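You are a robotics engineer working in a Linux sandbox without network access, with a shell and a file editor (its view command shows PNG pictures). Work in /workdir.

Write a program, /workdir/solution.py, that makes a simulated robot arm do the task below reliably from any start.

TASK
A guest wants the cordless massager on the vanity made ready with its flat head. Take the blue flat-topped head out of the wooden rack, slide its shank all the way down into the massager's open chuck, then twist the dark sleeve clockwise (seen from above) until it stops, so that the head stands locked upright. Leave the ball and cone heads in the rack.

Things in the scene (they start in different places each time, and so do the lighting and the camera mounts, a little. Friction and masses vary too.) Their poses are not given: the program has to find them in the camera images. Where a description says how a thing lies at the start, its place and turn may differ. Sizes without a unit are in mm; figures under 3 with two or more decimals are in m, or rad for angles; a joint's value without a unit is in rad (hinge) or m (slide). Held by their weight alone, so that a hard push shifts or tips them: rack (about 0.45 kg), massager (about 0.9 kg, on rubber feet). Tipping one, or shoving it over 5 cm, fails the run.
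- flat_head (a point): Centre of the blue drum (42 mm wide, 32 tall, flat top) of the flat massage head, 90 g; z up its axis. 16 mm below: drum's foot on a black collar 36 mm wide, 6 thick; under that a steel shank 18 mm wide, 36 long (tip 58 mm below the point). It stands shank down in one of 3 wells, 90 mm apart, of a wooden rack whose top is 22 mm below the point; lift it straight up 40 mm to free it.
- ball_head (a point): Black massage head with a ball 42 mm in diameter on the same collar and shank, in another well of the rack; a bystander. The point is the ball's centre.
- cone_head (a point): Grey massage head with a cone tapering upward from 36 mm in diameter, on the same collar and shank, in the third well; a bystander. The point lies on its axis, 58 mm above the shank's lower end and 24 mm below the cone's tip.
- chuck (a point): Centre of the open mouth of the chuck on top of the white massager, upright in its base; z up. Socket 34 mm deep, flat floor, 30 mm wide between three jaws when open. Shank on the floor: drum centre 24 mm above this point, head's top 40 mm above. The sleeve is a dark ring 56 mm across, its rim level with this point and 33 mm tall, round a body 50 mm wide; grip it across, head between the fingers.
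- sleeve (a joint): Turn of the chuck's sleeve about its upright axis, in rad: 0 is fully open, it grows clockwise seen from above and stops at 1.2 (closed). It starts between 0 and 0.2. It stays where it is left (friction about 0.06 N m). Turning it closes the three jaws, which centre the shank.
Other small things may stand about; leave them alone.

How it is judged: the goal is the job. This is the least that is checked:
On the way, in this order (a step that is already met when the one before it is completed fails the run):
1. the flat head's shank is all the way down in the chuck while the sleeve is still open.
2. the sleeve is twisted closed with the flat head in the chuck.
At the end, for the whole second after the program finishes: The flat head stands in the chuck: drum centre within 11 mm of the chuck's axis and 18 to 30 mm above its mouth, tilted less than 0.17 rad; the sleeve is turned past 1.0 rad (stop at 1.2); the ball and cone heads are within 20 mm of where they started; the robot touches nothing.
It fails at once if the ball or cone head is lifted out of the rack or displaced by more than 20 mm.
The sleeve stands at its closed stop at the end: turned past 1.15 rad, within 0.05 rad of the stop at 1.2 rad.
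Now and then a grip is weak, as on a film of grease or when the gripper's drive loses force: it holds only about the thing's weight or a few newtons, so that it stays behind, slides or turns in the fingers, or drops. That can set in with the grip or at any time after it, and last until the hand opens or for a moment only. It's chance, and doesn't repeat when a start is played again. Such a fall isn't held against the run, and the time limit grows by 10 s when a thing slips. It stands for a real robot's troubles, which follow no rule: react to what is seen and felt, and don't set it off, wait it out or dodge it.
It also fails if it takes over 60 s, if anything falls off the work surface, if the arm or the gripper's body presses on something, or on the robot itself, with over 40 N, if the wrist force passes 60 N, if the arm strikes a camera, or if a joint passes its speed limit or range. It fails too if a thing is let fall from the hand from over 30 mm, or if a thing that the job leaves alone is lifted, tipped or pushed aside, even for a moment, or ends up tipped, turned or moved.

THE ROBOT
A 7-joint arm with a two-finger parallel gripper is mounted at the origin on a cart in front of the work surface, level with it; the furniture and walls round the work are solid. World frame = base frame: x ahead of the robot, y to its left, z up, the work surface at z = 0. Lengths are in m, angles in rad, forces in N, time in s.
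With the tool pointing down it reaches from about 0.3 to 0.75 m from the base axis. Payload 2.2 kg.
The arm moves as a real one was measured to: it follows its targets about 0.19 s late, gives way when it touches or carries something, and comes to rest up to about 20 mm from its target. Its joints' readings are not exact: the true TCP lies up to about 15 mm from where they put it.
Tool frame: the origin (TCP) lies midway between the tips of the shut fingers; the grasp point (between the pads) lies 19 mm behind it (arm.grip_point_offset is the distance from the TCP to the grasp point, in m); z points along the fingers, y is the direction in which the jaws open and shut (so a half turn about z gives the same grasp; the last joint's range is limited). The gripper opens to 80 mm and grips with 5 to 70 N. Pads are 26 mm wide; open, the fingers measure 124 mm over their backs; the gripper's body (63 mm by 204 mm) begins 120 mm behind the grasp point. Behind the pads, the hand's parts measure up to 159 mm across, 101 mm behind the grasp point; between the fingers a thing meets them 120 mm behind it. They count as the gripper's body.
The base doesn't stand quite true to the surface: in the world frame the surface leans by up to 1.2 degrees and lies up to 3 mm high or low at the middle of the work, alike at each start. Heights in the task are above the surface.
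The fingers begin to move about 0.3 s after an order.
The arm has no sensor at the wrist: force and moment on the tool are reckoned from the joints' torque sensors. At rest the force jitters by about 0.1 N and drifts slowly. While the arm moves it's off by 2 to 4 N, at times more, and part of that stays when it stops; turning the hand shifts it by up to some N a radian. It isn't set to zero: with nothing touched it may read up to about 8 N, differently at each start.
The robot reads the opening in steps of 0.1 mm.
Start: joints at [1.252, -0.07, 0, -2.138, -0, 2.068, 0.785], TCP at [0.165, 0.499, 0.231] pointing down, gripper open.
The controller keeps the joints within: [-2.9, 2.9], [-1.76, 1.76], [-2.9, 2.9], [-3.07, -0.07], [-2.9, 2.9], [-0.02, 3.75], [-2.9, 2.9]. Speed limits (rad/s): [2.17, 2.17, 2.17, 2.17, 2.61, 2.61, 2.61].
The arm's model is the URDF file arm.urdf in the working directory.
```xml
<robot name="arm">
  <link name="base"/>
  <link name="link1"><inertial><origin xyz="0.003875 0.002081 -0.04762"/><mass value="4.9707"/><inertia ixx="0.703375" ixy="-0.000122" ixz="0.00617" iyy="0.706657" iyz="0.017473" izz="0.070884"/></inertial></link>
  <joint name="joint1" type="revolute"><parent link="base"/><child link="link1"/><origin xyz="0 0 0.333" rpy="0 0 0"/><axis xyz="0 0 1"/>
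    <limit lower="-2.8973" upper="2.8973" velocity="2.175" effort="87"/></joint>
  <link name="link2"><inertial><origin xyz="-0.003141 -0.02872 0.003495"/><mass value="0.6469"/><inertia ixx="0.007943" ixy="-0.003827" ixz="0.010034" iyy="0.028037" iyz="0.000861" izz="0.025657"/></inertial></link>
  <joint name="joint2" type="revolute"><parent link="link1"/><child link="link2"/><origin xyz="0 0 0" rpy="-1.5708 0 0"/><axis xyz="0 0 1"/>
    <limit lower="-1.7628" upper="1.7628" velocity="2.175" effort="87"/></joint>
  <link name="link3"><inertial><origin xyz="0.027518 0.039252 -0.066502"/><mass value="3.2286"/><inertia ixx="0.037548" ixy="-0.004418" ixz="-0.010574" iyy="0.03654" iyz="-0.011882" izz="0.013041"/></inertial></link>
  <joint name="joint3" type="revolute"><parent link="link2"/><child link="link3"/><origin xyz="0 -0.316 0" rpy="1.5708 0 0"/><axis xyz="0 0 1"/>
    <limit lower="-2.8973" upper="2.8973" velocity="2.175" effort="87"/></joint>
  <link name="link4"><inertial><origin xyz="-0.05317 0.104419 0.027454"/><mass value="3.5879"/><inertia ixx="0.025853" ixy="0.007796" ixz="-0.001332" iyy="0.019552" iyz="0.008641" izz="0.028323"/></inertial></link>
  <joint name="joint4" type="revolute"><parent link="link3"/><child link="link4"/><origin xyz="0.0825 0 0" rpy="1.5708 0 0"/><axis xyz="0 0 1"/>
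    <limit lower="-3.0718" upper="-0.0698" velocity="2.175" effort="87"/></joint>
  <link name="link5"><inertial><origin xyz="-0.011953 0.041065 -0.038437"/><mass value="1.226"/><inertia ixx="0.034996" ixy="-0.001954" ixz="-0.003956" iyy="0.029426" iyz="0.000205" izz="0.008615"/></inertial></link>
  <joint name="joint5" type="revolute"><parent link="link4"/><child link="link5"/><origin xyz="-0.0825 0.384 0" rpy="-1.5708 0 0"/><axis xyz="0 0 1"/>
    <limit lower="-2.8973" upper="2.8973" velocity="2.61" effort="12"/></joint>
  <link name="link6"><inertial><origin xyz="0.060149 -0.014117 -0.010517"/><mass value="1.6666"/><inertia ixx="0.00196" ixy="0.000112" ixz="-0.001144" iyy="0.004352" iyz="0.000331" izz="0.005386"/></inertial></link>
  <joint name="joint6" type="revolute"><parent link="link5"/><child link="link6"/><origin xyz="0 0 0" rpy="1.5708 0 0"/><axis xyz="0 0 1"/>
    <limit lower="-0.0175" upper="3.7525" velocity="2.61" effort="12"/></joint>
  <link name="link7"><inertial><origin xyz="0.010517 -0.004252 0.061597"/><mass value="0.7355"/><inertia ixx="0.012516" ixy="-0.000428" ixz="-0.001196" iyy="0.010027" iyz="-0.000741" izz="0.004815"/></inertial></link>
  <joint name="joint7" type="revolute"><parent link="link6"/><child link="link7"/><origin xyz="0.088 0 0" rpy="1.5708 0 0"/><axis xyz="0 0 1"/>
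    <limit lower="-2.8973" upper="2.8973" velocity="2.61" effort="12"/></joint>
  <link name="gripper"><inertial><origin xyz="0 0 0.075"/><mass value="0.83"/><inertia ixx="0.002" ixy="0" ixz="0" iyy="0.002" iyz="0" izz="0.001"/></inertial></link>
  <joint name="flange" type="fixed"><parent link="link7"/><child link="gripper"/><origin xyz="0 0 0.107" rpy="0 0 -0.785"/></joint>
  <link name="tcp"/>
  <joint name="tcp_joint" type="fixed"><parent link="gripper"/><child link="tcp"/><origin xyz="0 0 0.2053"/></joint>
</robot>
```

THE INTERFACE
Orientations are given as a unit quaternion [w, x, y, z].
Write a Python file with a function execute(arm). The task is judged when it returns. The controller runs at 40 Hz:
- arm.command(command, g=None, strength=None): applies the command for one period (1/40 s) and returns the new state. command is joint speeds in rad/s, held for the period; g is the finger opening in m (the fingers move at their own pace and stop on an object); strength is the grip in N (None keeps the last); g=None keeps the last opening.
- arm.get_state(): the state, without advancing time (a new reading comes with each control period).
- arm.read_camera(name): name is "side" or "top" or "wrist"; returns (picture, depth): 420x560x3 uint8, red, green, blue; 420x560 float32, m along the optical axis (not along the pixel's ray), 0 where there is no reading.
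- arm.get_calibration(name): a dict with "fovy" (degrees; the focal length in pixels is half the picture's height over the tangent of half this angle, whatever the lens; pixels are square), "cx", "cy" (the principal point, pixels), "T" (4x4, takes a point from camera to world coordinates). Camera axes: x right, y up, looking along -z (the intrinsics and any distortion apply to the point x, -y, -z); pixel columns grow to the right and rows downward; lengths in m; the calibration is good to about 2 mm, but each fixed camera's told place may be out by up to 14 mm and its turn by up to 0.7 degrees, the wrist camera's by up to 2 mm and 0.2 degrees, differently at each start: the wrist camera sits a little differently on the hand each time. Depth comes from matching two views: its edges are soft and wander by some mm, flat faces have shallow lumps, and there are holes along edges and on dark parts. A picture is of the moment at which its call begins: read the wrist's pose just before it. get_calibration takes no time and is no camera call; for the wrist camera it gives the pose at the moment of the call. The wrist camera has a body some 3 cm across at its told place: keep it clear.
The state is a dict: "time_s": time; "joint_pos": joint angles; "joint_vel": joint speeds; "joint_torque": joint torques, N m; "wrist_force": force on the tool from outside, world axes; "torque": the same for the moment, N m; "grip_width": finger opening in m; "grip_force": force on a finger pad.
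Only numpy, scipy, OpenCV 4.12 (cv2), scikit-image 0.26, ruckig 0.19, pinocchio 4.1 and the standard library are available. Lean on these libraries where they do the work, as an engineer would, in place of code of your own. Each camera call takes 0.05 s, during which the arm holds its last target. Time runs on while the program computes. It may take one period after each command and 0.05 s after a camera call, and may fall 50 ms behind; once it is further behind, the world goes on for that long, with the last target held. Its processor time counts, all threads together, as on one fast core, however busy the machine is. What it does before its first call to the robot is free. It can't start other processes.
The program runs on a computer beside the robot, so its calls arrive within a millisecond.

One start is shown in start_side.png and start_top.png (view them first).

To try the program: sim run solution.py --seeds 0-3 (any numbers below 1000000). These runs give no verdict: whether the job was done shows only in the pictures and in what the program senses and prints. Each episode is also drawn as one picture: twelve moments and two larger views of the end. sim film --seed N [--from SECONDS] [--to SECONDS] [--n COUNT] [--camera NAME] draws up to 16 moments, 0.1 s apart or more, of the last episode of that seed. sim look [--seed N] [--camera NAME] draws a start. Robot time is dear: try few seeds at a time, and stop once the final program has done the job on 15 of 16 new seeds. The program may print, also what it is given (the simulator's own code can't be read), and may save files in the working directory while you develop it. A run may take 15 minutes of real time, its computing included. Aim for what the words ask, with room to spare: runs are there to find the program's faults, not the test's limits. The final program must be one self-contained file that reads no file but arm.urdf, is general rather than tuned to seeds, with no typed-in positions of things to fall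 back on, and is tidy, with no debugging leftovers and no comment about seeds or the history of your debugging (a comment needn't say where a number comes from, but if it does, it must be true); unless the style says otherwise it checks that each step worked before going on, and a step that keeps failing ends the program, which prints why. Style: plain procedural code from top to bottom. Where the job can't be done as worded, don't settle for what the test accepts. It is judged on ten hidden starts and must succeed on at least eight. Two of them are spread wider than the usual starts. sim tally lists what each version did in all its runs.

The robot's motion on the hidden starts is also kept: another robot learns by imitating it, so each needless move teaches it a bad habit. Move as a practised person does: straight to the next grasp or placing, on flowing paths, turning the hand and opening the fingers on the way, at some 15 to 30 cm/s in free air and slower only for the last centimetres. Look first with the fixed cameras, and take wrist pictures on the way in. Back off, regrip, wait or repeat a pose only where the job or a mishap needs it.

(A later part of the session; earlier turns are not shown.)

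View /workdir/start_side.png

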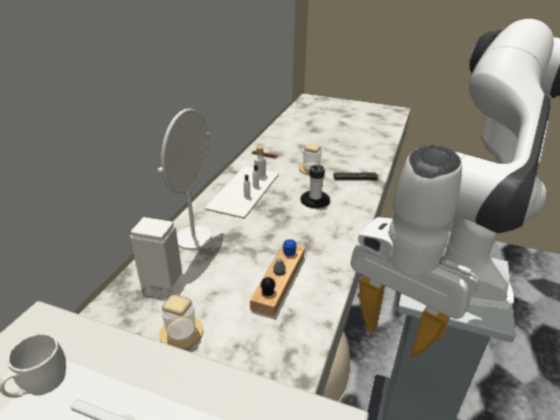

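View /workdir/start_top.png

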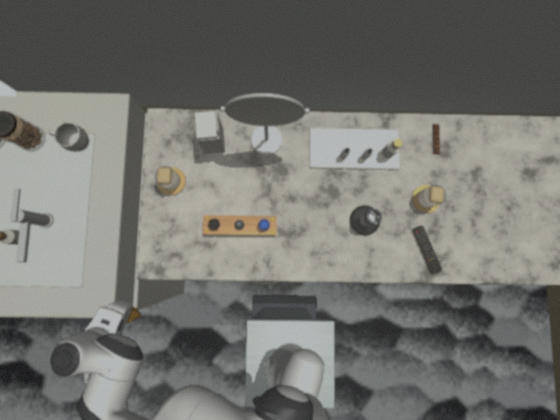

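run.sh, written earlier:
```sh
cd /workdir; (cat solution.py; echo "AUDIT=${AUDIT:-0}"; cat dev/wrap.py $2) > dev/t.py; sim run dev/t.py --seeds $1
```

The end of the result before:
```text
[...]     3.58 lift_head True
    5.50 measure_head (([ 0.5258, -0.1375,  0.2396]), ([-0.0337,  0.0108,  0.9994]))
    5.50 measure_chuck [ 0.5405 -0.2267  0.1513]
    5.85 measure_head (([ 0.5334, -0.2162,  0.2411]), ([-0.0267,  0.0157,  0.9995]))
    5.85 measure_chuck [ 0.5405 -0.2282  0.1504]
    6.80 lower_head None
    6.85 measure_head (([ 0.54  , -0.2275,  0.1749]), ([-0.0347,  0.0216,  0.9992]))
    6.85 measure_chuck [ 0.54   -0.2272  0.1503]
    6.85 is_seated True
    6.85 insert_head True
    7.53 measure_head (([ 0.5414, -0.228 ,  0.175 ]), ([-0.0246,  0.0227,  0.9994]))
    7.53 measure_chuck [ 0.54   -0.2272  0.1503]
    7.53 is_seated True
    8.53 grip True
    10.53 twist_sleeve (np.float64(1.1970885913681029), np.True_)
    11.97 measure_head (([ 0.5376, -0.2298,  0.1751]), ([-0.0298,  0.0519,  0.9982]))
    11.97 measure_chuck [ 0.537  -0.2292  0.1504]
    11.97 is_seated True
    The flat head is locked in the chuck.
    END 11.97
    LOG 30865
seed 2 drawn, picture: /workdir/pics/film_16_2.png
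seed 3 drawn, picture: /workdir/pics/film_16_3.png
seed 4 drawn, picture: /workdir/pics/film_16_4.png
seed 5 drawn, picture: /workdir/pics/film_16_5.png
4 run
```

```bash
cd /workdir; cat > dev/audit.py <<'E'
import sys,types; sys.path.insert(0,'/workdir')
from u import *
from solution import *
def view(p): return look(types.SimpleNamespace(get_calibration=lambda n:p[1],get_state=lambda:p[4],read_camera=lambda n:p[2:4]),p[0])
if __name__=='__main__':
  rows=[]
  for tag in sys.argv[1:]:
    log,pics,calls=pickle.load(open('dev/log_%s.pkl'%tag,'rb')); row=[];res=[]
    for i,c,n in (calls[0],calls[1],(len(pics)-1,)+calls[-1][1:]):
        V=view(pics[i]); c2=measure_chuck(V,c,n,c+.024*n); c=c if c2 is None else c2; R=swing(UP,n)
        g=c+np.moveaxis(np.mgrid[110:-110:-1,110:-110:-1],0,-1)@R[:,:2].T*.0003
        row.append(np.nan_to_num(sample(V,V['brightness'],g)).astype('u1'))
        a=np.radians(np.arange(0,360,.5)); cir=np.c_[np.cos(a),np.sin(a),0*a]@R.T
        H=(V['points']-c)@n; B=np.where(H>.006,np.nan,V['brightness'])
        s=np.log(sample(V,B,c+np.multiply.outer([.023,.024,.025],cir)).mean(0)+5)
        f=lambda s,lo,hi:np.mean([np.roll(s,-k) for k in range(lo,hi+1)],0)
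        sc=np.minimum(f(s,-13,-4)-f(s,-24,-15),f(s,4,13)-f(s,15,24)); dot=a[np.nanargmax(sc)]
        h=sample(V,np.abs(H+.002)<.004,c-.002*n+np.multiply.outer([.015,.016,.017,.018],cir)).mean(0); ph=np.angle((h*np.exp(3j*a)).sum())/3
        res.append((dot,np.nanmax(sc),ph))
    d0=max(res[:2],key=lambda r:r[1]); s0=(res[0][2]-d0[0]+.5)%(np.pi/3)-.5
    print(tag,'dot %.3f (%.2f) -> %.3f (%.2f) turned %.3f start~%.2f sum %.2f'%(*d0[:2],*res[2][:2],d0[0]-res[2][0],s0,s0+d0[0]-res[2][0])); rows.append(np.hstack(row))
  if len(rows)%2: rows.append(rows[0]*0)
  cv2.imwrite('dev/a.png',np.vstack([np.hstack(rows[i:i+2]) for i in range(0,len(rows),2)]))
E
python3 -W ignore dev/audit.py 10547 89172 55146 30865; python3 dev/show.py 30865 1.4 10.2 5;python3 dev/show.py 30865 10.25 11 1
```

View /workdir/dev/a.png

```text
10547 dot 2.976 (0.61) -> 3.508 (0.03) turned -0.532 start~-0.03 sum -0.56
89172 dot 2.487 (0.73) -> 3.718 (0.02) turned -1.230 start~0.15 sum -1.08
55146 dot 3.185 (0.73) -> 4.320 (0.01) turned -1.134 start~0.13 sum -1.00
30865 dot 3.150 (0.77) -> 3.107 (0.02) turned 0.044 start~0.02 sum 0.06
 1.40  -96.7   57.8   24.0    3.3    4.8  205.5 |   -0.1   -0.8   -0.5 |    0.4   -2.9   -1.1 | 0.56 1.10 v7 0.00 w 66.0 F 0.0
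 1.52  -67.2   40.3   16.7    2.9    3.5  144.5 |   -0.1   -0.7   -0.4 |    0.8   -2.7   -0.4 | 0.48 0.99 v7 0.05 w 66.0 F 0.0
 1.70  -40.9   14.8   54.2    0.2   22.5   62.7 |    1.1   -0.9   -0.2 |    0.4   -2.6   -0.6 | 0.36 1.02 v7 0.08 w 66.0 F 0.0
 1.82  -16.2    4.1   45.7   -1.9   10.8   19.7 |    0.7   -0.4   -0.9 |    1.5   -2.7   -0.3 | 0.34 0.88 v7 0.10 w 66.0 F 0.0
 1.95   -0.5   -0.7   29.9   -1.3   -0.6    0.3 |   -1.7    1.2   -0.8 |    1.7   -3.3    0.5 | 0.41 0.90 v7 -0.00 w 66.0 F 0.0
 2.12    0.6    0.0   49.9    2.0   -0.2   -2.0 |   -2.3    1.2    0.5 |    1.2   -2.5   -1.7 | 0.36 0.63 v7 -0.00 w 66.0 F 0.0
 2.25    0.1   -0.3   38.5    1.1    0.5   -0.2 |   -1.5    0.7    0.1 |    0.5   -2.2   -0.2 | 0.33 0.66 v7 0.00 w 66.0 F 0.0
 2.38   -0.5   -0.3   27.5    1.5    1.1    0.5 |   -0.5    0.6    0.0 |    1.3   -2.7    0.6 | 0.38 0.76 v7 0.00 w 66.0 F 0.0
 2.50   -0.5    0.0   16.3    2.0    1.2    1.4 |   -0.1    0.2   -0.0 |    1.8   -2.4    1.6 | 0.26 0.68 v7 0.00 w 66.0 F 0.0
 2.62    0.0    0.4    5.5    1.8    0.8    3.2 |   -0.2   -0.3   -0.1 |    1.4   -3.3    0.2 | 0.49 0.97 v7 0.00 w 66.0 F 0.0
 2.75    0.3    0.7   -0.0    2.2    0.8    3.5 |   -0.3   -0.7    0.2 |    1.6   -3.5   -0.2 | 0.54 0.86 v7 0.00 w 66.0 F 0.0
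 2.88    0.3    0.6   -0.2    2.1    1.0    3.5 |   -0.3   -0.6    0.2 |    1.2   -3.6    0.4 | 0.52 0.84 v7 0.00 w 62.0 F 0.0
 3.00    0.3    0.6   -0.2    2.1    1.0    3.5 |   -0.3   -0.6    0.2 |    1.6   -3.5    0.1 | 0.49 0.82 v7 -0.00 w 50.3 F 0.0
 3.12    0.3    0.6   -0.2    2.1    1.0    3.5 |   -0.3   -0.6    0.2 |    1.7   -3.5   -0.4 | 0.49 0.88 v7 0.00 w 39.3 F 40.0
 3.25    4.3   -0.7 -110.1    2.1    1.0    3.5 |   -0.3   -0.6    0.2 |    1.4   -3.5   -0.5 | 0.51 0.94 v7 0.00 w 39.3 F 40.0
 3.38    4.3   -0.7 -108.8    2.2    0.7    3.5 |   -0.4   -0.6    1.1 |    1.5   -3.5   -2.6 | 0.52 0.79 v7 -0.00 w 39.3 F 40.0
 3.50    3.6   -1.5  -97.1    0.8    1.5    2.8 |   -0.1    0.3    2.6 |    2.0   -3.4   -5.7 | 0.43 0.42 v7 0.00 w 39.3 F 40.0
 3.62   -6.5  509.4 -147.2   -0.9    1.5  909.3 |   -0.3    1.2    2.5 |    1.6   -3.6   -2.9 | 0.48 0.45 v7 -0.00 w 39.3 F 40.0
 3.75   -7.2  508.6 -117.4   -2.1   -0.1  908.1 |   -0.6    1.2    0.3 |    0.9   -3.0   -2.9 | 0.61 1.08 v7 -0.00 w 39.3 F 40.0
 3.88   -8.6  499.7  -89.1   -3.4   -1.4  885.8 |    0.0    0.0   -1.1 |    1.0   -1.7    0.1 | 0.50 1.03 v7 0.14 w 39.3 F 40.0
 4.00   -9.0  476.5  -71.0   -5.1   -1.6  837.6 |    0.4   -0.8   -1.5 |    1.4   -1.7    0.2 | 0.41 0.95 v7 0.06 w 39.3 F 40.0
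 4.12   -8.7  442.0  -64.4   -5.6    0.1  779.0 |    0.6    0.3   -0.5 |    1.9   -2.5   -1.0 | 0.23 0.72 v7 -0.00 w 39.3 F 40.0
 4.25   -8.6  405.8  -60.5   -5.3    3.4  715.6 |    1.1    2.0    0.7 |    2.0   -2.6   -1.6 | 0.16 0.20 v7 -0.00 w 39.3 F 40.0
 4.38   -7.6  371.7  -55.3   -3.4    1.9  653.6 |    0.7    1.4    0.6 |    2.4   -2.6   -0.7 | 0.07 -0.48 v7 -0.04 w 39.3 F 40.0
 4.50   -6.2  338.9  -49.6   -0.3   -2.0  598.9 |    0.0   -0.4    0.0 |    2.9   -1.2   -0.4 | -0.18 -0.71 v7 -0.08 w 39.3 F 40.0
 4.62   -5.6  304.7  -44.4    0.3   -2.3  540.5 |    0.1   -0.8   -0.2 |    3.5   -2.5   -0.4 | -0.13 -0.66 v7 -0.05 w 39.3 F 40.0
 4.75   -5.3  269.4  -39.5   -0.2   -1.0  478.2 |    0.3   -0.2    0.0 |    2.8   -2.3   -1.3 | -0.13 -0.67 v7 -0.06 w 39.3 F 40.0
 4.88   -4.6  234.6  -34.7    0.0   -0.9  416.2 |    0.3    0.0    0.3 |    2.3   -2.7   -1.7 | -0.06 -0.62 v7 -0.06 w 39.3 F 40.0
 5.00   -4.2  200.3  -29.9    0.1   -0.4  355.1 |    0.5   -0.3    0.6 |    1.9   -2.1   -0.3 | -0.13 -0.70 v7 -0.06 w 39.3 F 40.0
 5.12   -3.4  166.0  -24.3    0.1   -0.7  294.0 |    0.4   -0.7    0.1 |    3.0   -1.8   -1.5 | -0.35 -0.90 v7 -0.05 w 39.3 F 40.0
 5.25   -2.3  131.4  -18.8    0.0   -1.1  232.6 |   -0.0   -0.7   -0.4 |    3.3   -2.6   -0.2 | -0.38 -0.99 v7 -0.05 w 39.3 F 40.0
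 5.38   -1.4   96.5  -14.1   -0.0   -0.6  171.1 |   -0.4   -0.4   -0.0 |    3.8   -2.9   -1.9 | -0.51 -1.01 v7 -0.03 w 39.3 F 40.0
 5.55  -11.6   59.9    9.0   15.0   -6.6   84.8 |   -0.4   -0.3    0.6 |    4.2   -5.2   -1.9 | -0.59 -0.99 v7 -0.00 w 39.3 F 40.0
 5.67   -9.7   31.3   11.1   13.8   -5.8   37.0 |   -0.0   -2.3    0.1 |    2.7   -4.9   -1.6 | -0.50 0.03 v7 -0.00 w 39.3 F 40.0
 5.80   -4.6    8.2    6.9    7.3   -3.1    6.5 |    0.3   -0.3   -1.1 |    2.8   -6.1   -1.3 | -0.36 0.21 v7 0.02 w 39.3 F 40.0
 5.97   -1.9   -0.1   60.7    2.5   -1.9   -2.4 |    0.1    3.1   -1.1 |    3.5   -4.0    1.7 | -0.52 -0.21 v7 -0.00 w 39.3 F 40.0
 6.10   -0.9   -0.3   46.9    2.9   -1.1   -1.7 |   -0.4    2.3   -0.7 |    3.5   -4.2   -0.2 | -0.50 -0.17 v7 0.00 w 39.3 F 40.0
 6.22   -1.0   -0.3   32.9    2.8   -0.7   -0.8 |    0.0    1.3    1.1 |    3.0   -4.4   -1.0 | -0.40 -0.23 v7 -0.00 w 39.3 F 40.0
 6.35   -1.4   -0.0   25.3    3.3    0.1   -0.5 |    0.7    0.8    1.6 |    3.3   -4.2   -0.7 | -0.47 -0.36 v7 0.00 w 39.3 F 40.0
 6.47   -1.1   -0.1   19.8    3.1   -0.7   -0.3 |    0.5    0.6    0.2 |    3.4   -3.3   -0.2 | -0.53 -0.35 v7 0.00 w 39.3 F 40.0
 6.60   -0.4   -0.1   14.0    2.8   -1.9    0.1 |    0.1    0.5   -0.9 |    3.6   -3.7   -0.4 | -0.55 -0.32 v7 -0.00 w 39.3 F 40.0
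 6.72   -0.2   -0.0    6.8    3.1   -1.9    0.5 |    0.0    0.2   -0.6 |    4.1   -4.8    0.1 | -0.60 -0.35 v7 -0.00 w 39.3 F 40.0
 6.90    1.3   -0.4    0.3   -1.6   -4.1    0.2 |   -1.3    0.4   -0.3 |    3.6   -4.7   -0.9 | -0.50 -0.33 v7 -0.00 w 39.3 F 40.0
 7.03    1.3   -0.4    0.3   -1.6   -4.1    0.2 |   -1.3    0.4   -0.3 |    3.6   -4.5   -0.9 | -0.51 -0.38 v7 0.00 w 39.3 F 40.0
 7.15    1.3   -0.4    0.3   -1.6   -4.1    0.2 |   -1.3    0.4   -0.3 |    3.6   -4.6   -1.0 | -0.51 -0.35 v7 -0.00 w 39.3 F 40.0
 7.28    1.3   -0.4    0.3   -1.6   -4.1    0.2 |   -1.3    0.4   -0.3 |    3.5   -4.7   -0.5 | -0.49 -0.32 v7 0.00 w 47.7 F 0.0
 7.40    1.3   -0.4    0.3   -1.6   -4.1    0.2 |   -1.3    0.4   -0.3 |    3.5   -4.8   -0.2 | -0.49 -0.33 v7 -0.00 w 60.0 F 0.0
 7.58    2.3   -0.8   38.9    1.4   -5.7    0.3 |   -1.3    0.4   -0.3 |    3.5   -4.6   -0.4 | -0.49 -0.34 v7 -0.00 w 76.0 F 0.0
 7.70    1.3   -0.5   36.6    2.7   -2.6    0.3 |   -0.5    0.1   -1.7 |    3.5   -5.1    0.9 | -0.48 0.03 v7 0.00 w 77.8 F 0.0
 7.83    0.3   -0.6   25.5    1.0   -0.2    0.0 |    0.3    0.3   -2.0 |    2.8   -4.3   -0.4 | -0.39 0.17 v7 0.04 w 78.0 F 0.0
 7.95   -0.0   -0.9   11.5   -1.6   -0.2   -1.1 |    0.3    0.8   -0.4 |    2.3   -3.9   -0.1 | -0.28 0.24 v7 0.02 w 78.0 F 0.0
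 8.07   -0.1   -0.7    0.6   -1.3    0.1   -0.9 |    0.1    0.7    0.9 |    3.0   -3.7   -0.8 | -0.41 -0.05 v7 -0.00 w 78.0 F 0.0
 8.20   -0.1   -0.6   -0.9   -1.1    0.5   -0.8 |    0.1    0.6    0.9 |    2.5   -3.4    0.8 | -0.37 -0.32 v7 -0.00 w 77.3 F 0.0
 8.32   -0.0   -0.6   -0.9   -1.1    0.5   -0.7 |    0.0    0.6    0.9 |    2.6   -3.4    0.3 | -0.37 -0.33 v7 0.00 w 67.2 F 0.0
 8.45    0.1   -0.2   -0.9   -0.9    0.4   -0.1 |   -0.1    0.2    0.9 |    3.7   -0.3    2.5 | -0.35 -0.31 v7 0.00 w 54.8 F 2.3
 8.57    0.5    0.7   -0.9   -0.8    0.3 1381.7 |   -0.5   -0.7    0.9 |    3.1   -4.6   -0.7 | -0.42 -0.35 v7 0.00 w 52.7 F 40.0
 8.70    0.5    0.7   -0.9   -0.8    0.3 1375.7 |   -0.5   -0.7    0.9 |    3.1   -5.0   -1.1 | -0.36 0.32 v7 0.23 w 52.7 F 40.0
 8.82    0.4    0.5   -1.0   -0.8    0.5 1304.7 |   -0.4   -0.5    1.0 |    1.8   -5.8    2.6 | -0.28 0.34 v7 0.88 w 52.7 F 40.0
 8.95    0.1    0.1   -1.2   -0.9    0.9 1170.2 |   -0.1   -0.1    1.2 |    1.6   -6.6    5.6 | -0.44 0.07 v7 1.20 w 52.7 F 40.0
 9.07   -0.3   -0.3   -1.3   -0.9    1.4 1018.0 |    0.3    0.3    1.3 |    1.4   -5.9   10.8 | -0.74 -0.27 v7 1.21 w 52.7 F 40.0
 9.20   -0.7   -0.6   -1.5   -0.8    2.1  866.8 |    0.7    0.6    1.5 |    1.1   -5.6   15.6 | -1.01 -0.54 v7 1.20 w 52.7 F 40.0
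 9.32   -1.2   -0.9   -1.6   -0.6    3.0  716.3 |    1.2    0.9    1.6 |   -0.3   -6.6   18.1 | -1.05 -0.59 v7 1.20 w 52.7 F 40.0
 9.45   -1.6   -1.1   -1.6   -0.4    4.0  572.2 |    1.6    1.1    1.6 |   -0.9   -7.0   17.4 | -1.17 -0.74 v7 1.04 w 52.7 F 40.0
 9.57   -2.0   -1.2   -1.6   -0.2    4.8  470.0 |    2.0    1.2    1.6 |   -1.6   -7.8   17.1 | -1.25 -0.81 v7 0.57 w 52.7 F 40.0
 9.70   -2.1   -1.3   -1.6   -0.0    5.2  420.2 |    2.1    1.3    1.6 |   -1.2   -7.2   17.3 | -1.25 -0.70 v7 0.29 w 52.7 F 40.0
 9.82   -2.2   -1.3   -1.6    0.0    5.5  384.2 |    2.2    1.3    1.6 |   -1.2   -6.7   17.2 | -1.21 -0.65 v7 0.29 w 52.7 F 40.0
 9.95   -2.4   -1.3   -1.6    0.2    5.8  347.3 |    2.4    1.3    1.6 |   -1.1   -7.3   16.8 | -1.30 -0.74 v7 0.30 w 52.7 F 40.0
10.07   -2.5   -1.3   -1.6    0.3    6.1  310.0 |    2.5    1.3    1.6 |   -1.1   -7.4   16.5 | -1.36 -0.81 v7 0.30 w 52.7 F 40.0
10.20   -2.6   -1.3   -1.6    0.3    6.4  272.5 |    2.6    1.3    1.6 |   -1.1   -7.3   16.4 | -1.38 -0.89 v7 0.30 w 52.7 F 40.0
10.25   -2.7   -1.3   -1.6    0.4    6.6  257.5 |    2.7    1.3    1.6 |   -1.2   -7.4   16.1 | -1.37 -0.80 v7 0.30 w 52.7 F 40.0
10.28   -2.7   -1.3   -1.6    0.4    6.6  250.0 |    2.7    1.3    1.6 |   -1.0   -7.4   16.1 | -1.41 -0.86 v7 0.30 w 52.7 F 40.0
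10.30   -2.7   -1.3   -1.6    0.4    6.7  242.5 |    2.7    1.3    1.6 |   -0.9   -7.6   16.0 | -1.47 -0.92 v7 0.30 w 52.7 F 40.0
10.32   -2.7   -1.3   -1.6    0.5    6.8  235.0 |    2.7    1.3    1.6 |   -0.8   -7.6   16.1 | -1.46 -0.92 v7 0.28 w 52.7 F 40.0
10.35   -2.8   -1.3   -1.6    0.5    6.8  228.5 |    2.8    1.3    1.6 |   -0.4   -7.0   15.7 | -1.21 -0.68 v7 0.24 w 52.7 F 40.0
10.38   -2.8   -1.3   -1.6    0.5    6.8  222.6 |    2.8    1.3    1.6 |    1.0   -6.5   14.9 | -1.18 -0.65 v7 0.24 w 52.7 F 40.0
10.40   -2.8   -1.3   -1.6    0.5    6.8  216.7 |    2.8    1.3    1.6 |    1.8   -6.2   14.6 | -1.15 -0.60 v7 0.24 w 52.7 F 40.0
10.43   -2.8   -1.3   -1.6    0.5    6.8  210.7 |    2.8    1.3    1.6 |    2.1   -5.9   14.0 | -1.04 -0.50 v7 0.24 w 52.7 F 40.0
10.45   -2.7   -1.3   -1.6    0.5    6.8  204.5 |    2.7    1.3    1.6 |    2.2   -5.9   13.8 | -0.99 -0.46 v7 0.25 w 52.7 F 40.0
10.47   -2.7   -1.3   -1.6    0.5    6.8  198.1 |    2.7    1.3    1.6 |    2.7   -6.0   13.8 | -1.03 -0.46 v7 0.26 w 52.7 F 40.0
10.50   -2.7   -1.2   -1.6    0.5    6.8  191.5 |    2.7    1.2    1.6 |    2.8   -5.6   13.3 | -0.96 -0.44 v7 0.27 w 52.7 F 40.0
10.53   -2.7   -1.2   -1.6    0.5    6.8  184.6 |    2.7    1.2    1.6 |    2.5   -5.7   13.2 | -0.91 -0.42 v7 0.28 w 52.7 F 40.0
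10.55    0.0    0.0   -0.0    0.0   -0.0   -7.0 |   -0.0   -0.0    0.0 |    2.7   -5.9   13.2 | -0.97 -0.47 v7 0.28 w 52.7 F 40.0
10.57    0.0    0.0   -0.0    0.0   -0.0  -14.0 |   -0.0   -0.0    0.0 |    2.9   -6.1   13.1 | -1.03 -0.50 v7 0.29 w 52.7 F 40.0
10.60    0.0    0.1   -0.0    0.0   -0.0  -21.2 |   -0.0   -0.1    0.0 |    2.7   -6.2   13.1 | -1.02 -0.47 v7 0.29 w 52.7 F 40.0
10.62    0.0    0.1    0.0    0.0   -0.0  -25.4 |   -0.0   -0.1   -0.0 |    2.5   -6.3   13.3 | -1.10 -1.00 v7 0.02 w 52.7 F 40.0
10.65    0.1    0.1    0.1   -0.0   -0.2  -25.2 |   -0.1   -0.1   -0.1 |    2.7   -6.6   10.9 | -1.08 -1.68 v7 -0.04 w 52.7 F 40.0
10.68    0.2    0.1    0.2   -0.1   -0.4  -23.9 |   -0.2   -0.1   -0.2 |    3.2   -6.7    7.7 | -1.17 -1.63 v7 -0.05 w 52.7 F 40.0
10.70    0.2    0.1    0.3   -0.2   -0.5  -22.7 |   -0.2   -0.1   -0.3 |    3.4   -6.8    6.1 | -1.27 -1.76 v7 -0.04 w 52.7 F 40.0
10.72    0.2    0.0    0.4   -0.2   -0.6  -22.0 |   -0.2   -0.0   -0.4 |    3.5   -6.9    4.4 | -1.34 -1.84 v7 -0.02 w 52.7 F 40.0
10.75    0.3    0.0    0.4   -0.2   -0.7  -21.7 |   -0.3   -0.0   -0.4 |    3.4   -6.8    3.6 | -1.35 -1.84 v7 -0.01 w 52.7 F 40.0
10.78    0.3    0.0    0.4   -0.3   -0.8  -21.6 |   -0.3   -0.0   -0.4 |    3.4   -6.8    2.7 | -1.36 -1.92 v7 -0.00 w 52.7 F 40.0
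10.80    0.3    0.0    0.5   -0.3   -0.8  -21.5 |   -0.3   -0.0   -0.5 |    3.4   -6.8    2.2 | -1.35 -1.90 v7 -0.00 w 52.7 F 40.0
10.82    0.3    0.0    0.5   -0.3   -0.8  -21.5 |   -0.3   -0.0   -0.5 |    3.5   -6.7    1.8 | -1.35 -1.89 v7 -0.00 w 52.7 F 40.0
10.85    0.3    0.0    0.5   -0.3   -0.9  -21.5 |   -0.3   -0.0   -0.5 |    3.7   -6.7    1.2 | -1.43 -1.89 v7 -0.00 w 53.7 F 10.9
10.88    0.3    0.0    0.5   -0.3   -0.9  -21.5 |   -0.3   -0.0   -0.5 |    4.1   -6.6    0.2 | -1.43 -1.89 v7 0.00 w 55.0 F 1.2
10.90    0.3    0.0    0.5   -0.3   -0.9  -21.4 |   -0.3   -0.0   -0.5 |    3.5   -6.1   -0.8 | -1.44 -1.87 v7 0.00 w 56.9 F 0.0
10.93    0.4    0.1    0.5   -0.2   -0.9  -21.3 |   -0.4   -0.1   -0.5 |    3.3   -6.0   -0.8 | -1.43 -1.89 v7 0.00 w 59.0 F 0.0
10.95    0.4    0.3    0.5   -0.2   -0.9  -21.0 |   -0.4   -0.3   -0.5 |    4.1   -6.2   -0.2 | -1.44 -1.89 v7 0.00 w 61.2 F 0.0
10.97    0.5    0.4    0.5   -0.1   -1.0  -20.7 |   -0.5   -0.4   -0.5 |    3.7   -6.0   -0.8 | -1.44 -1.86 v7 0.00 w 63.6 F 0.0
11.00    0.6    0.6    0.5   -0.1   -1.0  -20.5 |   -0.6   -0.6   -0.5 |    3.4   -6.1   -1.1 | -1.45 -1.90 v7 -0.00 w 66.0 F 0.0
```

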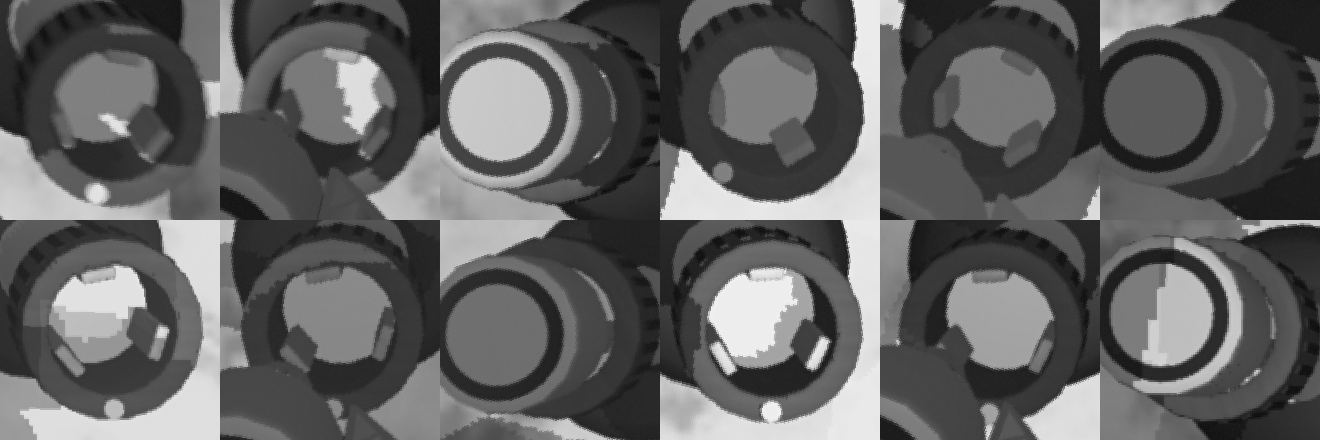

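```bash
cd /workdir; cat > dev/tw.py <<'E'
import sys; sys.path.insert(0,'/workdir')
from u import *
from solution import *
for tag in sys.argv[1:]:
    log=pickle.load(open('dev/log_%s.pkl'%tag,'rb'))[0]; print(tag)
    i0=[i for i in range(1,len(log)) if abs(log[i][3][5]-log[i-1][3][5]+1.38)<.03][0]; y0=pack(*forward(log[i0][0]['joint_pos']))[5]
    L=log[i0:]; y=np.array([pack(*forward(l[0]['joint_pos']))[5] for l in L]); lag=y-[l[5][5] for l in L]
    for i,l in enumerate(L):
        if l[2]>0: break
        if i%4==0 or (y0-y[i]>.95): print('%.2f turn %.3f lag %.1f est %.2f tz %.2f v %.2f'%(l[0]['time_s'],y0-y[i],lag[i]*1e3,25*lag[i]+120*(lag[i]-lag[i-1]),l[0]['torque'][2],l[0]['joint_vel'][6]),l[0]['wrist_force'].round(1),round(l[0]['grip_width']*1e3,1))
E
python3 dev/tw.py 10547 89172 55146 30865; sed -i 's/close_in(A,m,0,.3)/follow(A,m)/' dev/wrap.py; AUDIT=1 bash dev/run.sh 2-3 | grep -E "seed|twist|LOG";  python3 -W ignore dev/audit.py 10547 89172
```

View /workdir/dev/a.png

```text
10547
8.53 turn 0.000 lag 4.4 est 0.25 tz -0.07 v -0.00 [-0.5 -2.1 -4.8] 53.7
8.62 turn 0.000 lag 5.6 est 0.27 tz -0.04 v 0.02 [-0.7 -2.  -4.5] 53.7
8.72 turn 0.022 lag 12.1 est 0.49 tz 0.07 v 0.49 [-0.4 -2.3 -3.9] 53.7
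8.82 turn 0.097 lag 16.0 est 0.47 tz 0.12 v 0.97 [-0.  -3.1 -0.8] 53.7
8.93 turn 0.208 lag 16.4 est 0.39 tz 0.14 v 1.20 [ 0.2 -3.1  1.8] 53.7
9.03 turn 0.330 lag 14.7 est 0.32 tz 0.08 v 1.21 [-1.1 -2.9  4.9] 53.7
9.12 turn 0.451 lag 13.7 est 0.32 tz 0.06 v 1.21 [-1.4 -2.4  7.8] 53.7
9.22 turn 0.571 lag 13.2 est 0.32 tz 0.08 v 1.20 [-2.5 -3.   8.2] 53.7
9.32 turn 0.691 lag 13.1 est 0.32 tz 0.07 v 1.20 [-3.1 -2.3  9.3] 53.7
9.43 turn 0.805 lag 11.6 est 0.22 tz 0.06 v 1.04 [-4.1 -2.  10.5] 53.7
9.53 turn 0.892 lag 8.0 est 0.09 tz 0.10 v 0.67 [-5.1 -2.7 11.2] 53.7
9.62 turn 0.941 lag 5.8 est 0.12 tz 0.05 v 0.35 [-5.5 -1.8 12.2] 53.7
9.68 turn 0.957 lag 5.9 est 0.16 tz 0.07 v 0.29 [-5.3 -1.6 12.4] 53.7
9.70 turn 0.964 lag 6.2 est 0.19 tz 0.08 v 0.28 [-5.2 -1.7 12.3] 53.7
9.72 turn 0.971 lag 6.6 est 0.21 tz 0.08 v 0.28 [-5.  -1.7 12.4] 53.7
9.75 turn 0.979 lag 7.0 est 0.22 tz 0.08 v 0.28 [-5.1 -1.6 12.5] 53.7
9.78 turn 0.986 lag 7.3 est 0.22 tz 0.07 v 0.29 [-5.3 -1.6 12.3] 53.7
9.80 turn 0.993 lag 7.5 est 0.21 tz 0.06 v 0.29 [-5.5 -1.5 12.3] 53.7
9.82 turn 1.000 lag 7.7 est 0.22 tz 0.06 v 0.29 [-5.4 -1.4 12.3] 53.7
9.85 turn 1.008 lag 7.8 est 0.21 tz 0.06 v 0.29 [-5.4 -1.4 12.2] 53.7
9.88 turn 1.015 lag 7.9 est 0.21 tz 0.07 v 0.30 [-5.3 -1.4 11.8] 53.7
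9.90 turn 1.022 lag 8.0 est 0.21 tz 0.09 v 0.30 [-5.3 -1.6 11.6] 53.7
9.93 turn 1.030 lag 8.1 est 0.21 tz 0.09 v 0.30 [-5.5 -1.7 11.6] 53.7
9.95 turn 1.037 lag 8.2 est 0.21 tz 0.08 v 0.30 [-5.4 -1.4 11.7] 53.7
9.97 turn 1.045 lag 8.2 est 0.21 tz 0.11 v 0.30 [-5.1 -1.9 11.7] 53.7
10.00 turn 1.052 lag 8.2 est 0.21 tz 0.10 v 0.30 [-5.3 -1.8 11.8] 53.7
10.03 turn 1.060 lag 8.3 est 0.21 tz 0.09 v 0.30 [-5.4 -1.5 12. ] 53.7
10.05 turn 1.067 lag 8.3 est 0.21 tz 0.08 v 0.30 [-5.3 -1.5 12. ] 53.7
10.07 turn 1.075 lag 8.3 est 0.21 tz 0.08 v 0.30 [-5.2 -1.4 11.6] 53.7
10.10 turn 1.082 lag 8.3 est 0.21 tz 0.09 v 0.30 [-5.  -1.5 11.5] 53.7
10.12 turn 1.090 lag 8.3 est 0.21 tz 0.11 v 0.30 [-5.  -1.6 11.6] 53.7
10.15 turn 1.097 lag 8.4 est 0.21 tz 0.12 v 0.30 [-5.2 -1.7 11.4] 53.7
10.18 turn 1.104 lag 8.7 est 0.26 tz 0.38 v 0.25 [-5.1 -1.6 11.6] 53.7
10.20 turn 1.110 lag 10.8 est 0.53 tz 0.46 v 0.20 [-4.7 -1.5 11.4] 53.7
89172
8.50 turn 0.000 lag 3.3 est 0.72 tz -0.08 v 0.00 [ 0.6 -2.   0.1] 52.7
8.60 turn 0.001 lag 3.8 est 0.13 tz 0.04 v 0.07 [ 0.8 -1.6 -0.1] 52.7
8.70 turn 0.028 lag 5.4 est 0.21 tz 0.08 v 0.52 [ 0.5 -2.4  0.6] 52.7
8.80 turn 0.105 lag 6.9 est 0.19 tz 0.07 v 0.98 [ 0.2 -2.5  3.2] 52.7
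8.90 turn 0.217 lag 6.2 est 0.11 tz 0.06 v 1.20 [-0.1 -2.5  6. ] 52.7
9.00 turn 0.339 lag 4.1 est 0.04 tz 0.08 v 1.21 [ 0.5 -2.8  9.2] 52.7
9.10 turn 0.460 lag 2.8 est 0.04 tz 0.08 v 1.20 [-1.1 -2.5 12.9] 52.7
9.20 turn 0.581 lag 2.2 est 0.04 tz 0.04 v 1.20 [-3.2 -2.6 15.2] 52.7
9.30 turn 0.701 lag 2.0 est 0.05 tz 0.04 v 1.19 [-4.1 -2.3 17.2] 52.7
9.40 turn 0.815 lag 0.4 est -0.07 tz 0.03 v 1.04 [-4.4 -3.  16.5] 52.7
9.50 turn 0.902 lag -3.2 est -0.19 tz 0.04 v 0.67 [-4.3 -3.2 17.3] 52.7
9.60 turn 0.951 lag -5.5 est -0.16 tz 0.05 v 0.35 [-4.3 -2.9 17.2] 52.7
9.62 turn 0.960 lag -5.5 est -0.14 tz 0.06 v 0.31 [-4.1 -2.9 17.2] 52.7
9.65 turn 0.967 lag -5.4 est -0.12 tz 0.06 v 0.29 [-4.1 -2.9 17. ] 52.7
9.68 turn 0.975 lag -5.1 est -0.09 tz 0.07 v 0.28 [-4.1 -2.7 17.1] 52.7
9.70 turn 0.982 lag -4.7 est -0.07 tz 0.06 v 0.28 [-4.3 -2.8 17.4] 52.7
9.72 turn 0.989 lag -4.3 est -0.07 tz 0.08 v 0.29 [-3.9 -2.9 17.4] 52.7
9.75 turn 0.996 lag -4.0 est -0.07 tz 0.08 v 0.29 [-4.  -3.  17.4] 52.7
9.78 turn 1.003 lag -3.8 est -0.07 tz 0.08 v 0.29 [-4.2 -2.8 17.3] 52.7
9.80 turn 1.011 lag -3.6 est -0.06 tz 0.20 v 0.27 [-4.  -2.9 16.9] 52.7
9.82 turn 1.017 lag -2.1 est 0.13 tz 0.42 v 0.21 [-3.5 -3.3 16.2] 52.7
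9.85 turn 1.022 lag 0.3 est 0.28 tz 0.39 v 0.21 [-2.6 -2.7 14.7] 52.7
55146
7.97 turn 0.000 lag 4.8 est 0.75 tz -0.28 v 0.00 [-1.9  3.9 -1.5] 51.9
8.07 turn 0.002 lag 4.0 est 0.02 tz -0.15 v 0.10 [-1.8  3.8 -1.5] 51.9
8.18 turn 0.033 lag 2.5 est 0.06 tz -0.13 v 0.55 [-1.7  2.9 -1.6] 51.9
8.28 turn 0.111 lag 3.0 est 0.08 tz -0.17 v 1.00 [-1.1  2.5  1.3] 51.9
8.38 turn 0.223 lag 2.0 est 0.00 tz -0.19 v 1.21 [-1.2  2.4  4.4] 51.9
8.47 turn 0.345 lag -0.1 est -0.06 tz -0.20 v 1.22 [-1.9  2.3  7.5] 51.9
8.57 turn 0.466 lag -1.3 est -0.06 tz -0.16 v 1.20 [-1.7  1.8 10.4] 51.9
8.68 turn 0.587 lag -1.9 est -0.06 tz -0.12 v 1.20 [-2.7  1.3 13.1] 52.0
8.78 turn 0.707 lag -2.0 est -0.05 tz -0.11 v 1.19 [-4.   1.3 14.8] 52.0
8.88 turn 0.821 lag -3.4 est -0.15 tz -0.10 v 1.05 [-4.1  0.8 16. ] 52.0
8.97 turn 0.907 lag -6.6 est -0.27 tz -0.10 v 0.67 [-4.1  0.8 16.1] 52.0
9.07 turn 0.956 lag -8.7 est -0.24 tz -0.10 v 0.36 [-3.8  0.6 15.9] 52.0
9.10 turn 0.964 lag -8.7 est -0.22 tz -0.10 v 0.32 [-3.8  0.8 16.2] 52.0
9.12 turn 0.972 lag -8.6 est -0.20 tz -0.11 v 0.29 [-3.9  1.  16.2] 52.0
9.15 turn 0.979 lag -8.3 est -0.17 tz -0.12 v 0.29 [-3.7  1.3 16.5] 52.0
9.18 turn 0.986 lag -7.9 est -0.15 tz -0.11 v 0.28 [-4.   1.3 16.5] 52.0
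9.20 turn 0.993 lag -7.5 est -0.15 tz -0.12 v 0.29 [-4.   1.4 16.5] 52.0
9.22 turn 1.001 lag -7.2 est -0.15 tz -0.14 v 0.29 [-3.6  1.5 16.8] 52.0
9.25 turn 1.008 lag -7.0 est -0.15 tz -0.12 v 0.29 [-3.9  1.4 16.7] 52.0
9.28 turn 1.015 lag -6.8 est -0.15 tz -0.10 v 0.29 [-4.1  1.1 16.4] 52.0
9.30 turn 1.022 lag -6.0 est -0.05 tz 0.17 v 0.24 [-4.2  1.1 16.5] 51.9
9.32 turn 1.027 lag -3.8 est 0.16 tz 0.25 v 0.21 [-3.9  1.8 16.2] 52.0
9.35 turn 1.033 lag -1.6 est 0.22 tz 0.28 v 0.21 [-3.5  2.7 16. ] 52.0
30865
8.55 turn 0.000 lag 1.7 est 0.33 tz -0.43 v -0.00 [ 2.9 -4.8 -1.8] 52.7
8.65 turn 0.000 lag 2.9 est 0.19 tz -0.40 v 0.03 [ 3.2 -4.6 -1.4] 52.7
8.75 turn 0.024 lag 7.7 est 0.34 tz -0.29 v 0.50 [ 2.3 -5.6 -0.2] 52.7
8.85 turn 0.100 lag 10.5 est 0.31 tz -0.30 v 0.97 [ 1.8 -6.3  3.4] 52.7
8.95 turn 0.211 lag 10.2 est 0.22 tz -0.44 v 1.20 [ 1.6 -6.6  5.6] 52.7
9.05 turn 0.333 lag 8.3 est 0.15 tz -0.58 v 1.21 [ 0.9 -6.1 10. ] 52.7
9.15 turn 0.455 lag 7.1 est 0.15 tz -0.85 v 1.20 [ 0.7 -5.1 15.1] 52.7
9.25 turn 0.575 lag 6.5 est 0.15 tz -1.01 v 1.20 [ 0.4 -5.9 17. ] 52.7
9.35 turn 0.695 lag 6.2 est 0.15 tz -1.14 v 1.19 [-0.2 -6.7 18.4] 52.7
9.45 turn 0.810 lag 4.6 est 0.04 tz -1.17 v 1.04 [-0.9 -7.  17.4] 52.7
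9.55 turn 0.896 lag 1.0 est -0.09 tz -1.25 v 0.67 [-1.5 -7.7 17. ] 52.7
9.65 turn 0.946 lag -1.3 est -0.06 tz -1.24 v 0.35 [-1.2 -7.2 17.6] 52.7
9.68 turn 0.954 lag -1.3 est -0.04 tz -1.24 v 0.32 [-1.3 -7.2 17.3] 52.7
9.70 turn 0.962 lag -1.2 est -0.01 tz -1.25 v 0.29 [-1.2 -7.2 17.3] 52.7
9.72 turn 0.969 lag -0.9 est 0.01 tz -1.22 v 0.28 [-1.2 -7.  17.3] 52.7
9.75 turn 0.976 lag -0.5 est 0.03 tz -1.27 v 0.28 [-1.2 -7.2 17.3] 52.7
9.78 turn 0.983 lag -0.2 est 0.04 tz -1.26 v 0.29 [-1.2 -7.1 17.4] 52.7
9.80 turn 0.990 lag 0.1 est 0.04 tz -1.26 v 0.29 [-1.  -7.  17.3] 52.7
9.82 turn 0.997 lag 0.3 est 0.04 tz -1.21 v 0.29 [-1.2 -6.7 17.2] 52.7
9.85 turn 1.005 lag 0.5 est 0.04 tz -1.22 v 0.29 [-1.3 -6.9 17.4] 52.7
9.88 turn 1.012 lag 0.7 est 0.04 tz -1.24 v 0.29 [-1.4 -7.  17.3] 52.7
9.90 turn 1.020 lag 0.8 est 0.03 tz -1.22 v 0.29 [-1.5 -6.9 17.2] 52.7
9.93 turn 1.027 lag 0.9 est 0.03 tz -1.30 v 0.30 [-1.2 -7.1 17.1] 52.7
9.95 turn 1.034 lag 1.0 est 0.03 tz -1.30 v 0.30 [-1.1 -7.3 16.8] 52.7
9.97 turn 1.042 lag 1.0 est 0.03 tz -1.32 v 0.29 [-1.  -7.2 16.6] 52.7
10.00 turn 1.049 lag 1.1 est 0.03 tz -1.33 v 0.30 [-1.2 -7.3 16.8] 52.7
10.03 turn 1.057 lag 1.1 est 0.03 tz -1.37 v 0.30 [-1.  -7.4 16.7] 52.7
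10.05 turn 1.064 lag 1.1 est 0.03 tz -1.36 v 0.30 [-1.  -7.4 16.6] 52.7
10.07 turn 1.072 lag 1.1 est 0.03 tz -1.36 v 0.30 [-1.1 -7.4 16.5] 52.7
10.10 turn 1.079 lag 1.1 est 0.03 tz -1.37 v 0.30 [-1.  -7.3 16.4] 52.7
10.12 turn 1.087 lag 1.2 est 0.03 tz -1.39 v 0.30 [-1.  -7.4 16.2] 52.7
10.15 turn 1.094 lag 1.2 est 0.03 tz -1.42 v 0.30 [-0.8 -7.4 16.1] 52.7
10.18 turn 1.102 lag 1.2 est 0.03 tz -1.39 v 0.30 [-1.  -7.5 16.1] 52.7
10.20 turn 1.109 lag 1.2 est 0.03 tz -1.38 v 0.30 [-1.1 -7.3 16.4] 52.7
10.22 turn 1.117 lag 1.2 est 0.03 tz -1.38 v 0.30 [-0.9 -7.3 16.2] 52.7
10.25 turn 1.124 lag 1.2 est 0.03 tz -1.37 v 0.30 [-1.2 -7.4 16.1] 52.7
10.28 turn 1.132 lag 1.2 est 0.03 tz -1.41 v 0.30 [-1.  -7.4 16.1] 52.7
10.30 turn 1.139 lag 1.2 est 0.03 tz -1.47 v 0.30 [-0.9 -7.6 16. ] 52.7
10.32 turn 1.147 lag 1.2 est 0.03 tz -1.46 v 0.28 [-0.8 -7.6 16.1] 52.7
10.35 turn 1.153 lag 2.1 est 0.16 tz -1.21 v 0.24 [-0.4 -7.  15.7] 52.7
10.38 turn 1.159 lag 3.7 est 0.28 tz -1.18 v 0.24 [ 1.  -6.5 14.9] 52.7
10.40 turn 1.165 lag 5.3 est 0.33 tz -1.15 v 0.24 [ 1.8 -6.2 14.6] 52.7
10.43 turn 1.171 lag 6.8 est 0.35 tz -1.04 v 0.24 [ 2.1 -5.9 14. ] 52.7
10.45 turn 1.177 lag 8.2 est 0.36 tz -0.99 v 0.25 [ 2.2 -5.9 13.8] 52.7
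10.47 turn 1.184 lag 9.2 est 0.36 tz -1.03 v 0.26 [ 2.7 -6.  13.8] 52.7
10.50 turn 1.190 lag 10.1 est 0.35 tz -0.96 v 0.27 [ 2.8 -5.6 13.3] 52.7
10.53 turn 1.197 lag 10.8 est 0.35 tz -0.91 v 0.28 [ 2.5 -5.7 13.2] 52.7
seed 2: ran (15.95 s)
    10.20 twist_sleeve (np.float64(1.1096641067553814), np.True_)
    LOG 10547
seed 3: ran (15.6 s)
    9.85 twist_sleeve (np.float64(1.0217152569201147), np.True_)
    LOG 89172
seed 2 drawn, picture: /workdir/pics/film_18_2.png
seed 3 drawn, picture: /workdir/pics/film_18_3.png
10547 dot 2.976 (0.61) -> 1.728 (0.73) turned 1.248 start~-0.03 sum 1.22
89172 dot 2.487 (0.73) -> 1.405 (0.71) turned 1.082 start~0.15 sum 1.23
```

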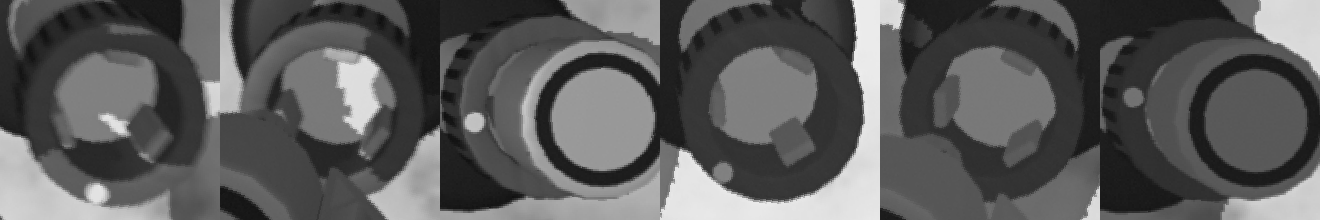

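```bash
cd /workdir; cat > dev/ed.py <<'E'
s=open('/workdir/solution.py').read()
def rep(a,b):
    global s
    assert a in s,a
    s=s.replace(a,b)
def between(a,b,new):
    global s
    i=s.index(a); j=s.index(b,i) if b else len(s); s=s[:i]+new+s[j:]
def save(): open('/workdir/solution.py','w').write(s)
E
PYTHONPATH=dev python3 - <<'E'
from ed import *
rep("LEAST_TWIST, MOST_TWIST = 1.0, 1.2","FULL_TWIST = 1.2\nLEAST_TWIST = 0.8          # the sleeve may start part turned, and gripping it can turn it further")
rep("STOP_TORQUE = 0.3","STOP_TORQUE = 0.12         # N m, the sudden rise that marks the sleeve's stop")
rep("so that it can't spin on its feet","so that its feet resist at the stop")
rep("DATA = MODEL","MODEL.armature[:] = 0.03\nDATA = MODEL")
rep("+ MOST_TWIST + 0.3","+ FULL_TWIST + 0.3")
between("def twist_sleeve","def execute",'''def twist(motion, angle, speed):
    """Start a turn of the hand, clockwise seen from above."""
    add_stroke(motion, np.r_[np.zeros(5), -angle], turn_speed=speed)


def twist_sleeve(arm, motion, normal, turned):
    """Twist, slowly where the stop may come; returns the hand's turn and whether it met the stop."""
    start = pack(*hand(arm))
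    if turned > LEAST_TWIST - 0.15:
        # The sleeve may be at its stop already, and the stop is only felt by running up against it.
        twist(motion, -0.22, 0.9)
        follow(arm, motion, 0.05)
    quick = 0.75 * max(LEAST_TWIST - 1.3 * turned, 0.0)
    twist(motion, quick, 0.9)
    twist(motion, FULL_TWIST + 0.18 - quick, 0.3)
    resistance = []
    while motion["strokes"]:
        motion["press"] = -min(len(resistance) / 12, 1.0) * HOLD_DOWN * normal
        state = step(arm, motion)
        pose = pack(*hand(arm))
        # The stop shows both in the measured moment and in how far the wrist's servo is held back.
        planned = path_pose(motion, -DEAD_TIME)[5]
        planned_speed = (path_pose(motion, -DEAD_TIME - 0.001)[5] - planned) / 0.001
        held_back = ((JOINT_SPRING[6, 6] + FLANGE_SPRING[5, 5]) * (pose[5] - planned)
                     + (JOINT_DAMPER[6, 6] + FLANGE_DAMPER[5, 5]) * (planned_speed - state["joint_vel"][6]))
        resistance.append((state["torque"] @ normal, held_back))
        slipped = start[2] - pose[2] > 0.003 or state["grip_force"] < GRIP / 5
        stopped = len(resistance) > 16 and np.all(
            resistance[-3:] - np.median(resistance[-14:-4], axis=0) > STOP_TORQUE)
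        if slipped or stopped:
            halt(arm, motion)
    return start[5] - pose[5], stopped and not slipped


def lock_sleeve(arm, motion, scene):
    """Turn the sleeve to its stop, taking a new grip if the fingers slip on it."""
    turned = 0.0
    for _ in range(TRIES):
        reach_sleeve(arm, motion, scene)
        stopped = False
        if grip(arm, motion, 2 * SLEEVE_RADIUS):
            turn, stopped = twist_sleeve(arm, motion, scene["normal"], turned)
            turned += turn
        release(arm, motion, SLEEVE_OPENING)
        if stopped and turned > LEAST_TWIST:
            return
        print("The sleeve's stop wasn't felt.")
    raise RuntimeError("the sleeve doesn't turn to its stop")


''')
rep('''        if head is not None:
            scene["drum"], scene["axis"], seen''','''        if head is not None:
            # The fixed camera's error is much the same for everything it saw.
            for name in ("chuck", "obstacles"):
                scene[name] = scene[name] + head[0] - scene["drum"]
            scene["drum"], scene["axis"], seen''')
rep("(SHANK_TIP + 0.06)","(SHANK_TIP + 0.05)")
save()
E
AUDIT=1 bash dev/run.sh 10-17 > dev/o.txt; grep -vE "measure_|choose|is_seated True|spot_|lower_head|drawn|grip True|_head True" dev/o.txt; python3 -W ignore dev/audit.py $(awk '/LOG/{print $2}' dev/o.txt)
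```

```text
seed 10: ran (16.25 s)
  peaks (forces smoothed over 0.04 s; joint_speed as a share of its limit): {'wrist_N': 17.31, 'joint_speed': 0.46}
  printed:
    10.32 twist_sleeve (np.float64(1.1598294029420149), True)
    The flat head is locked in the chuck.
    END 11.78
    LOG 46233
seed 11: ran (16.27 s)
  peaks (forces smoothed over 0.04 s; joint_speed as a share of its limit): {'wrist_N': 16.76, 'joint_speed': 0.47}
  printed:
    The head is not in the chuck; looking for it.
    10.60 twist_sleeve (np.float64(1.1045221043854925), True)
    The flat head is locked in the chuck.
    END 12.07
    LOG 38035
seed 12: ran (14.97 s)
  peaks (forces smoothed over 0.04 s; joint_speed as a share of its limit): {'wrist_N': 17.78, 'joint_speed': 0.47}
  printed:
    9.30 twist_sleeve (np.float64(1.0345926048685161), True)
    The flat head is locked in the chuck.
    END 10.75
    LOG 15301
seed 13: ran (15.5 s)
  peaks (forces smoothed over 0.04 s; joint_speed as a share of its limit): {'wrist_N': 17.22, 'joint_speed': 0.47}
  printed:
    9.75 twist_sleeve (np.float64(1.0192468619260031), True)
    The flat head is locked in the chuck.
    END 11.22
    LOG 37244
seed 14: ran (15.62 s)
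  peaks (forces smoothed over 0.04 s; joint_speed as a share of its limit): {'wrist_N': 16.5, 'joint_speed': 0.46}
  printed:
    9.88 twist_sleeve (np.float64(1.1077609730608078), True)
    The flat head is locked in the chuck.
    END 11.32
    LOG 11743
seed 15: ran (16.9 s)
  peaks (forces smoothed over 0.04 s; joint_speed as a share of its limit): {'wrist_N': 16.87, 'joint_speed': 0.47}
  printed:
    The head is not in the chuck; looking for it.
    11.15 twist_sleeve (np.float64(1.1289234601907654), True)
    The flat head is locked in the chuck.
    END 12.60
    LOG 25449
seed 16: ran (16.57 s)
  peaks (forces smoothed over 0.04 s; joint_speed as a share of its limit): {'wrist_N': 16.2, 'joint_speed': 0.46}
  printed:
    10.53 twist_sleeve (np.float64(1.1589948777494175), True)
    The flat head is locked in the chuck.
    END 12.00
    LOG 74708
seed 17: ran (16.95 s)
  peaks (forces smoothed over 0.04 s; joint_speed as a share of its limit): {'wrist_N': 17.36, 'joint_speed': 0.47}
  printed:
    10.93 twist_sleeve (np.float64(1.1317986840810068), True)
    The flat head is locked in the chuck.
    END 12.40
    LOG 21870
8 run
46233 dot 3.438 (0.80) -> 2.278 (0.57) turned 1.161 start~0.00 sum 1.16
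38035 dot 2.801 (0.24) -> 1.588 (0.73) turned 1.213 start~0.05 sum 1.26
15301 dot 3.133 (0.78) -> 2.059 (0.76) turned 1.073 start~0.16 sum 1.23
37244 dot 3.220 (0.61) -> 2.155 (0.55) turned 1.065 start~0.16 sum 1.22
11743 dot 3.447 (0.75) -> 2.286 (0.52) turned 1.161 start~0.10 sum 1.26
25449 dot 3.499 (0.27) -> 2.356 (0.66) turned 1.143 start~0.04 sum 1.18
74708 dot 3.552 (0.75) -> 2.382 (0.62) turned 1.169 start~0.03 sum 1.20
21870 dot 2.740 (0.85) -> 1.562 (0.78) turned 1.178 start~0.09 sum 1.27
```

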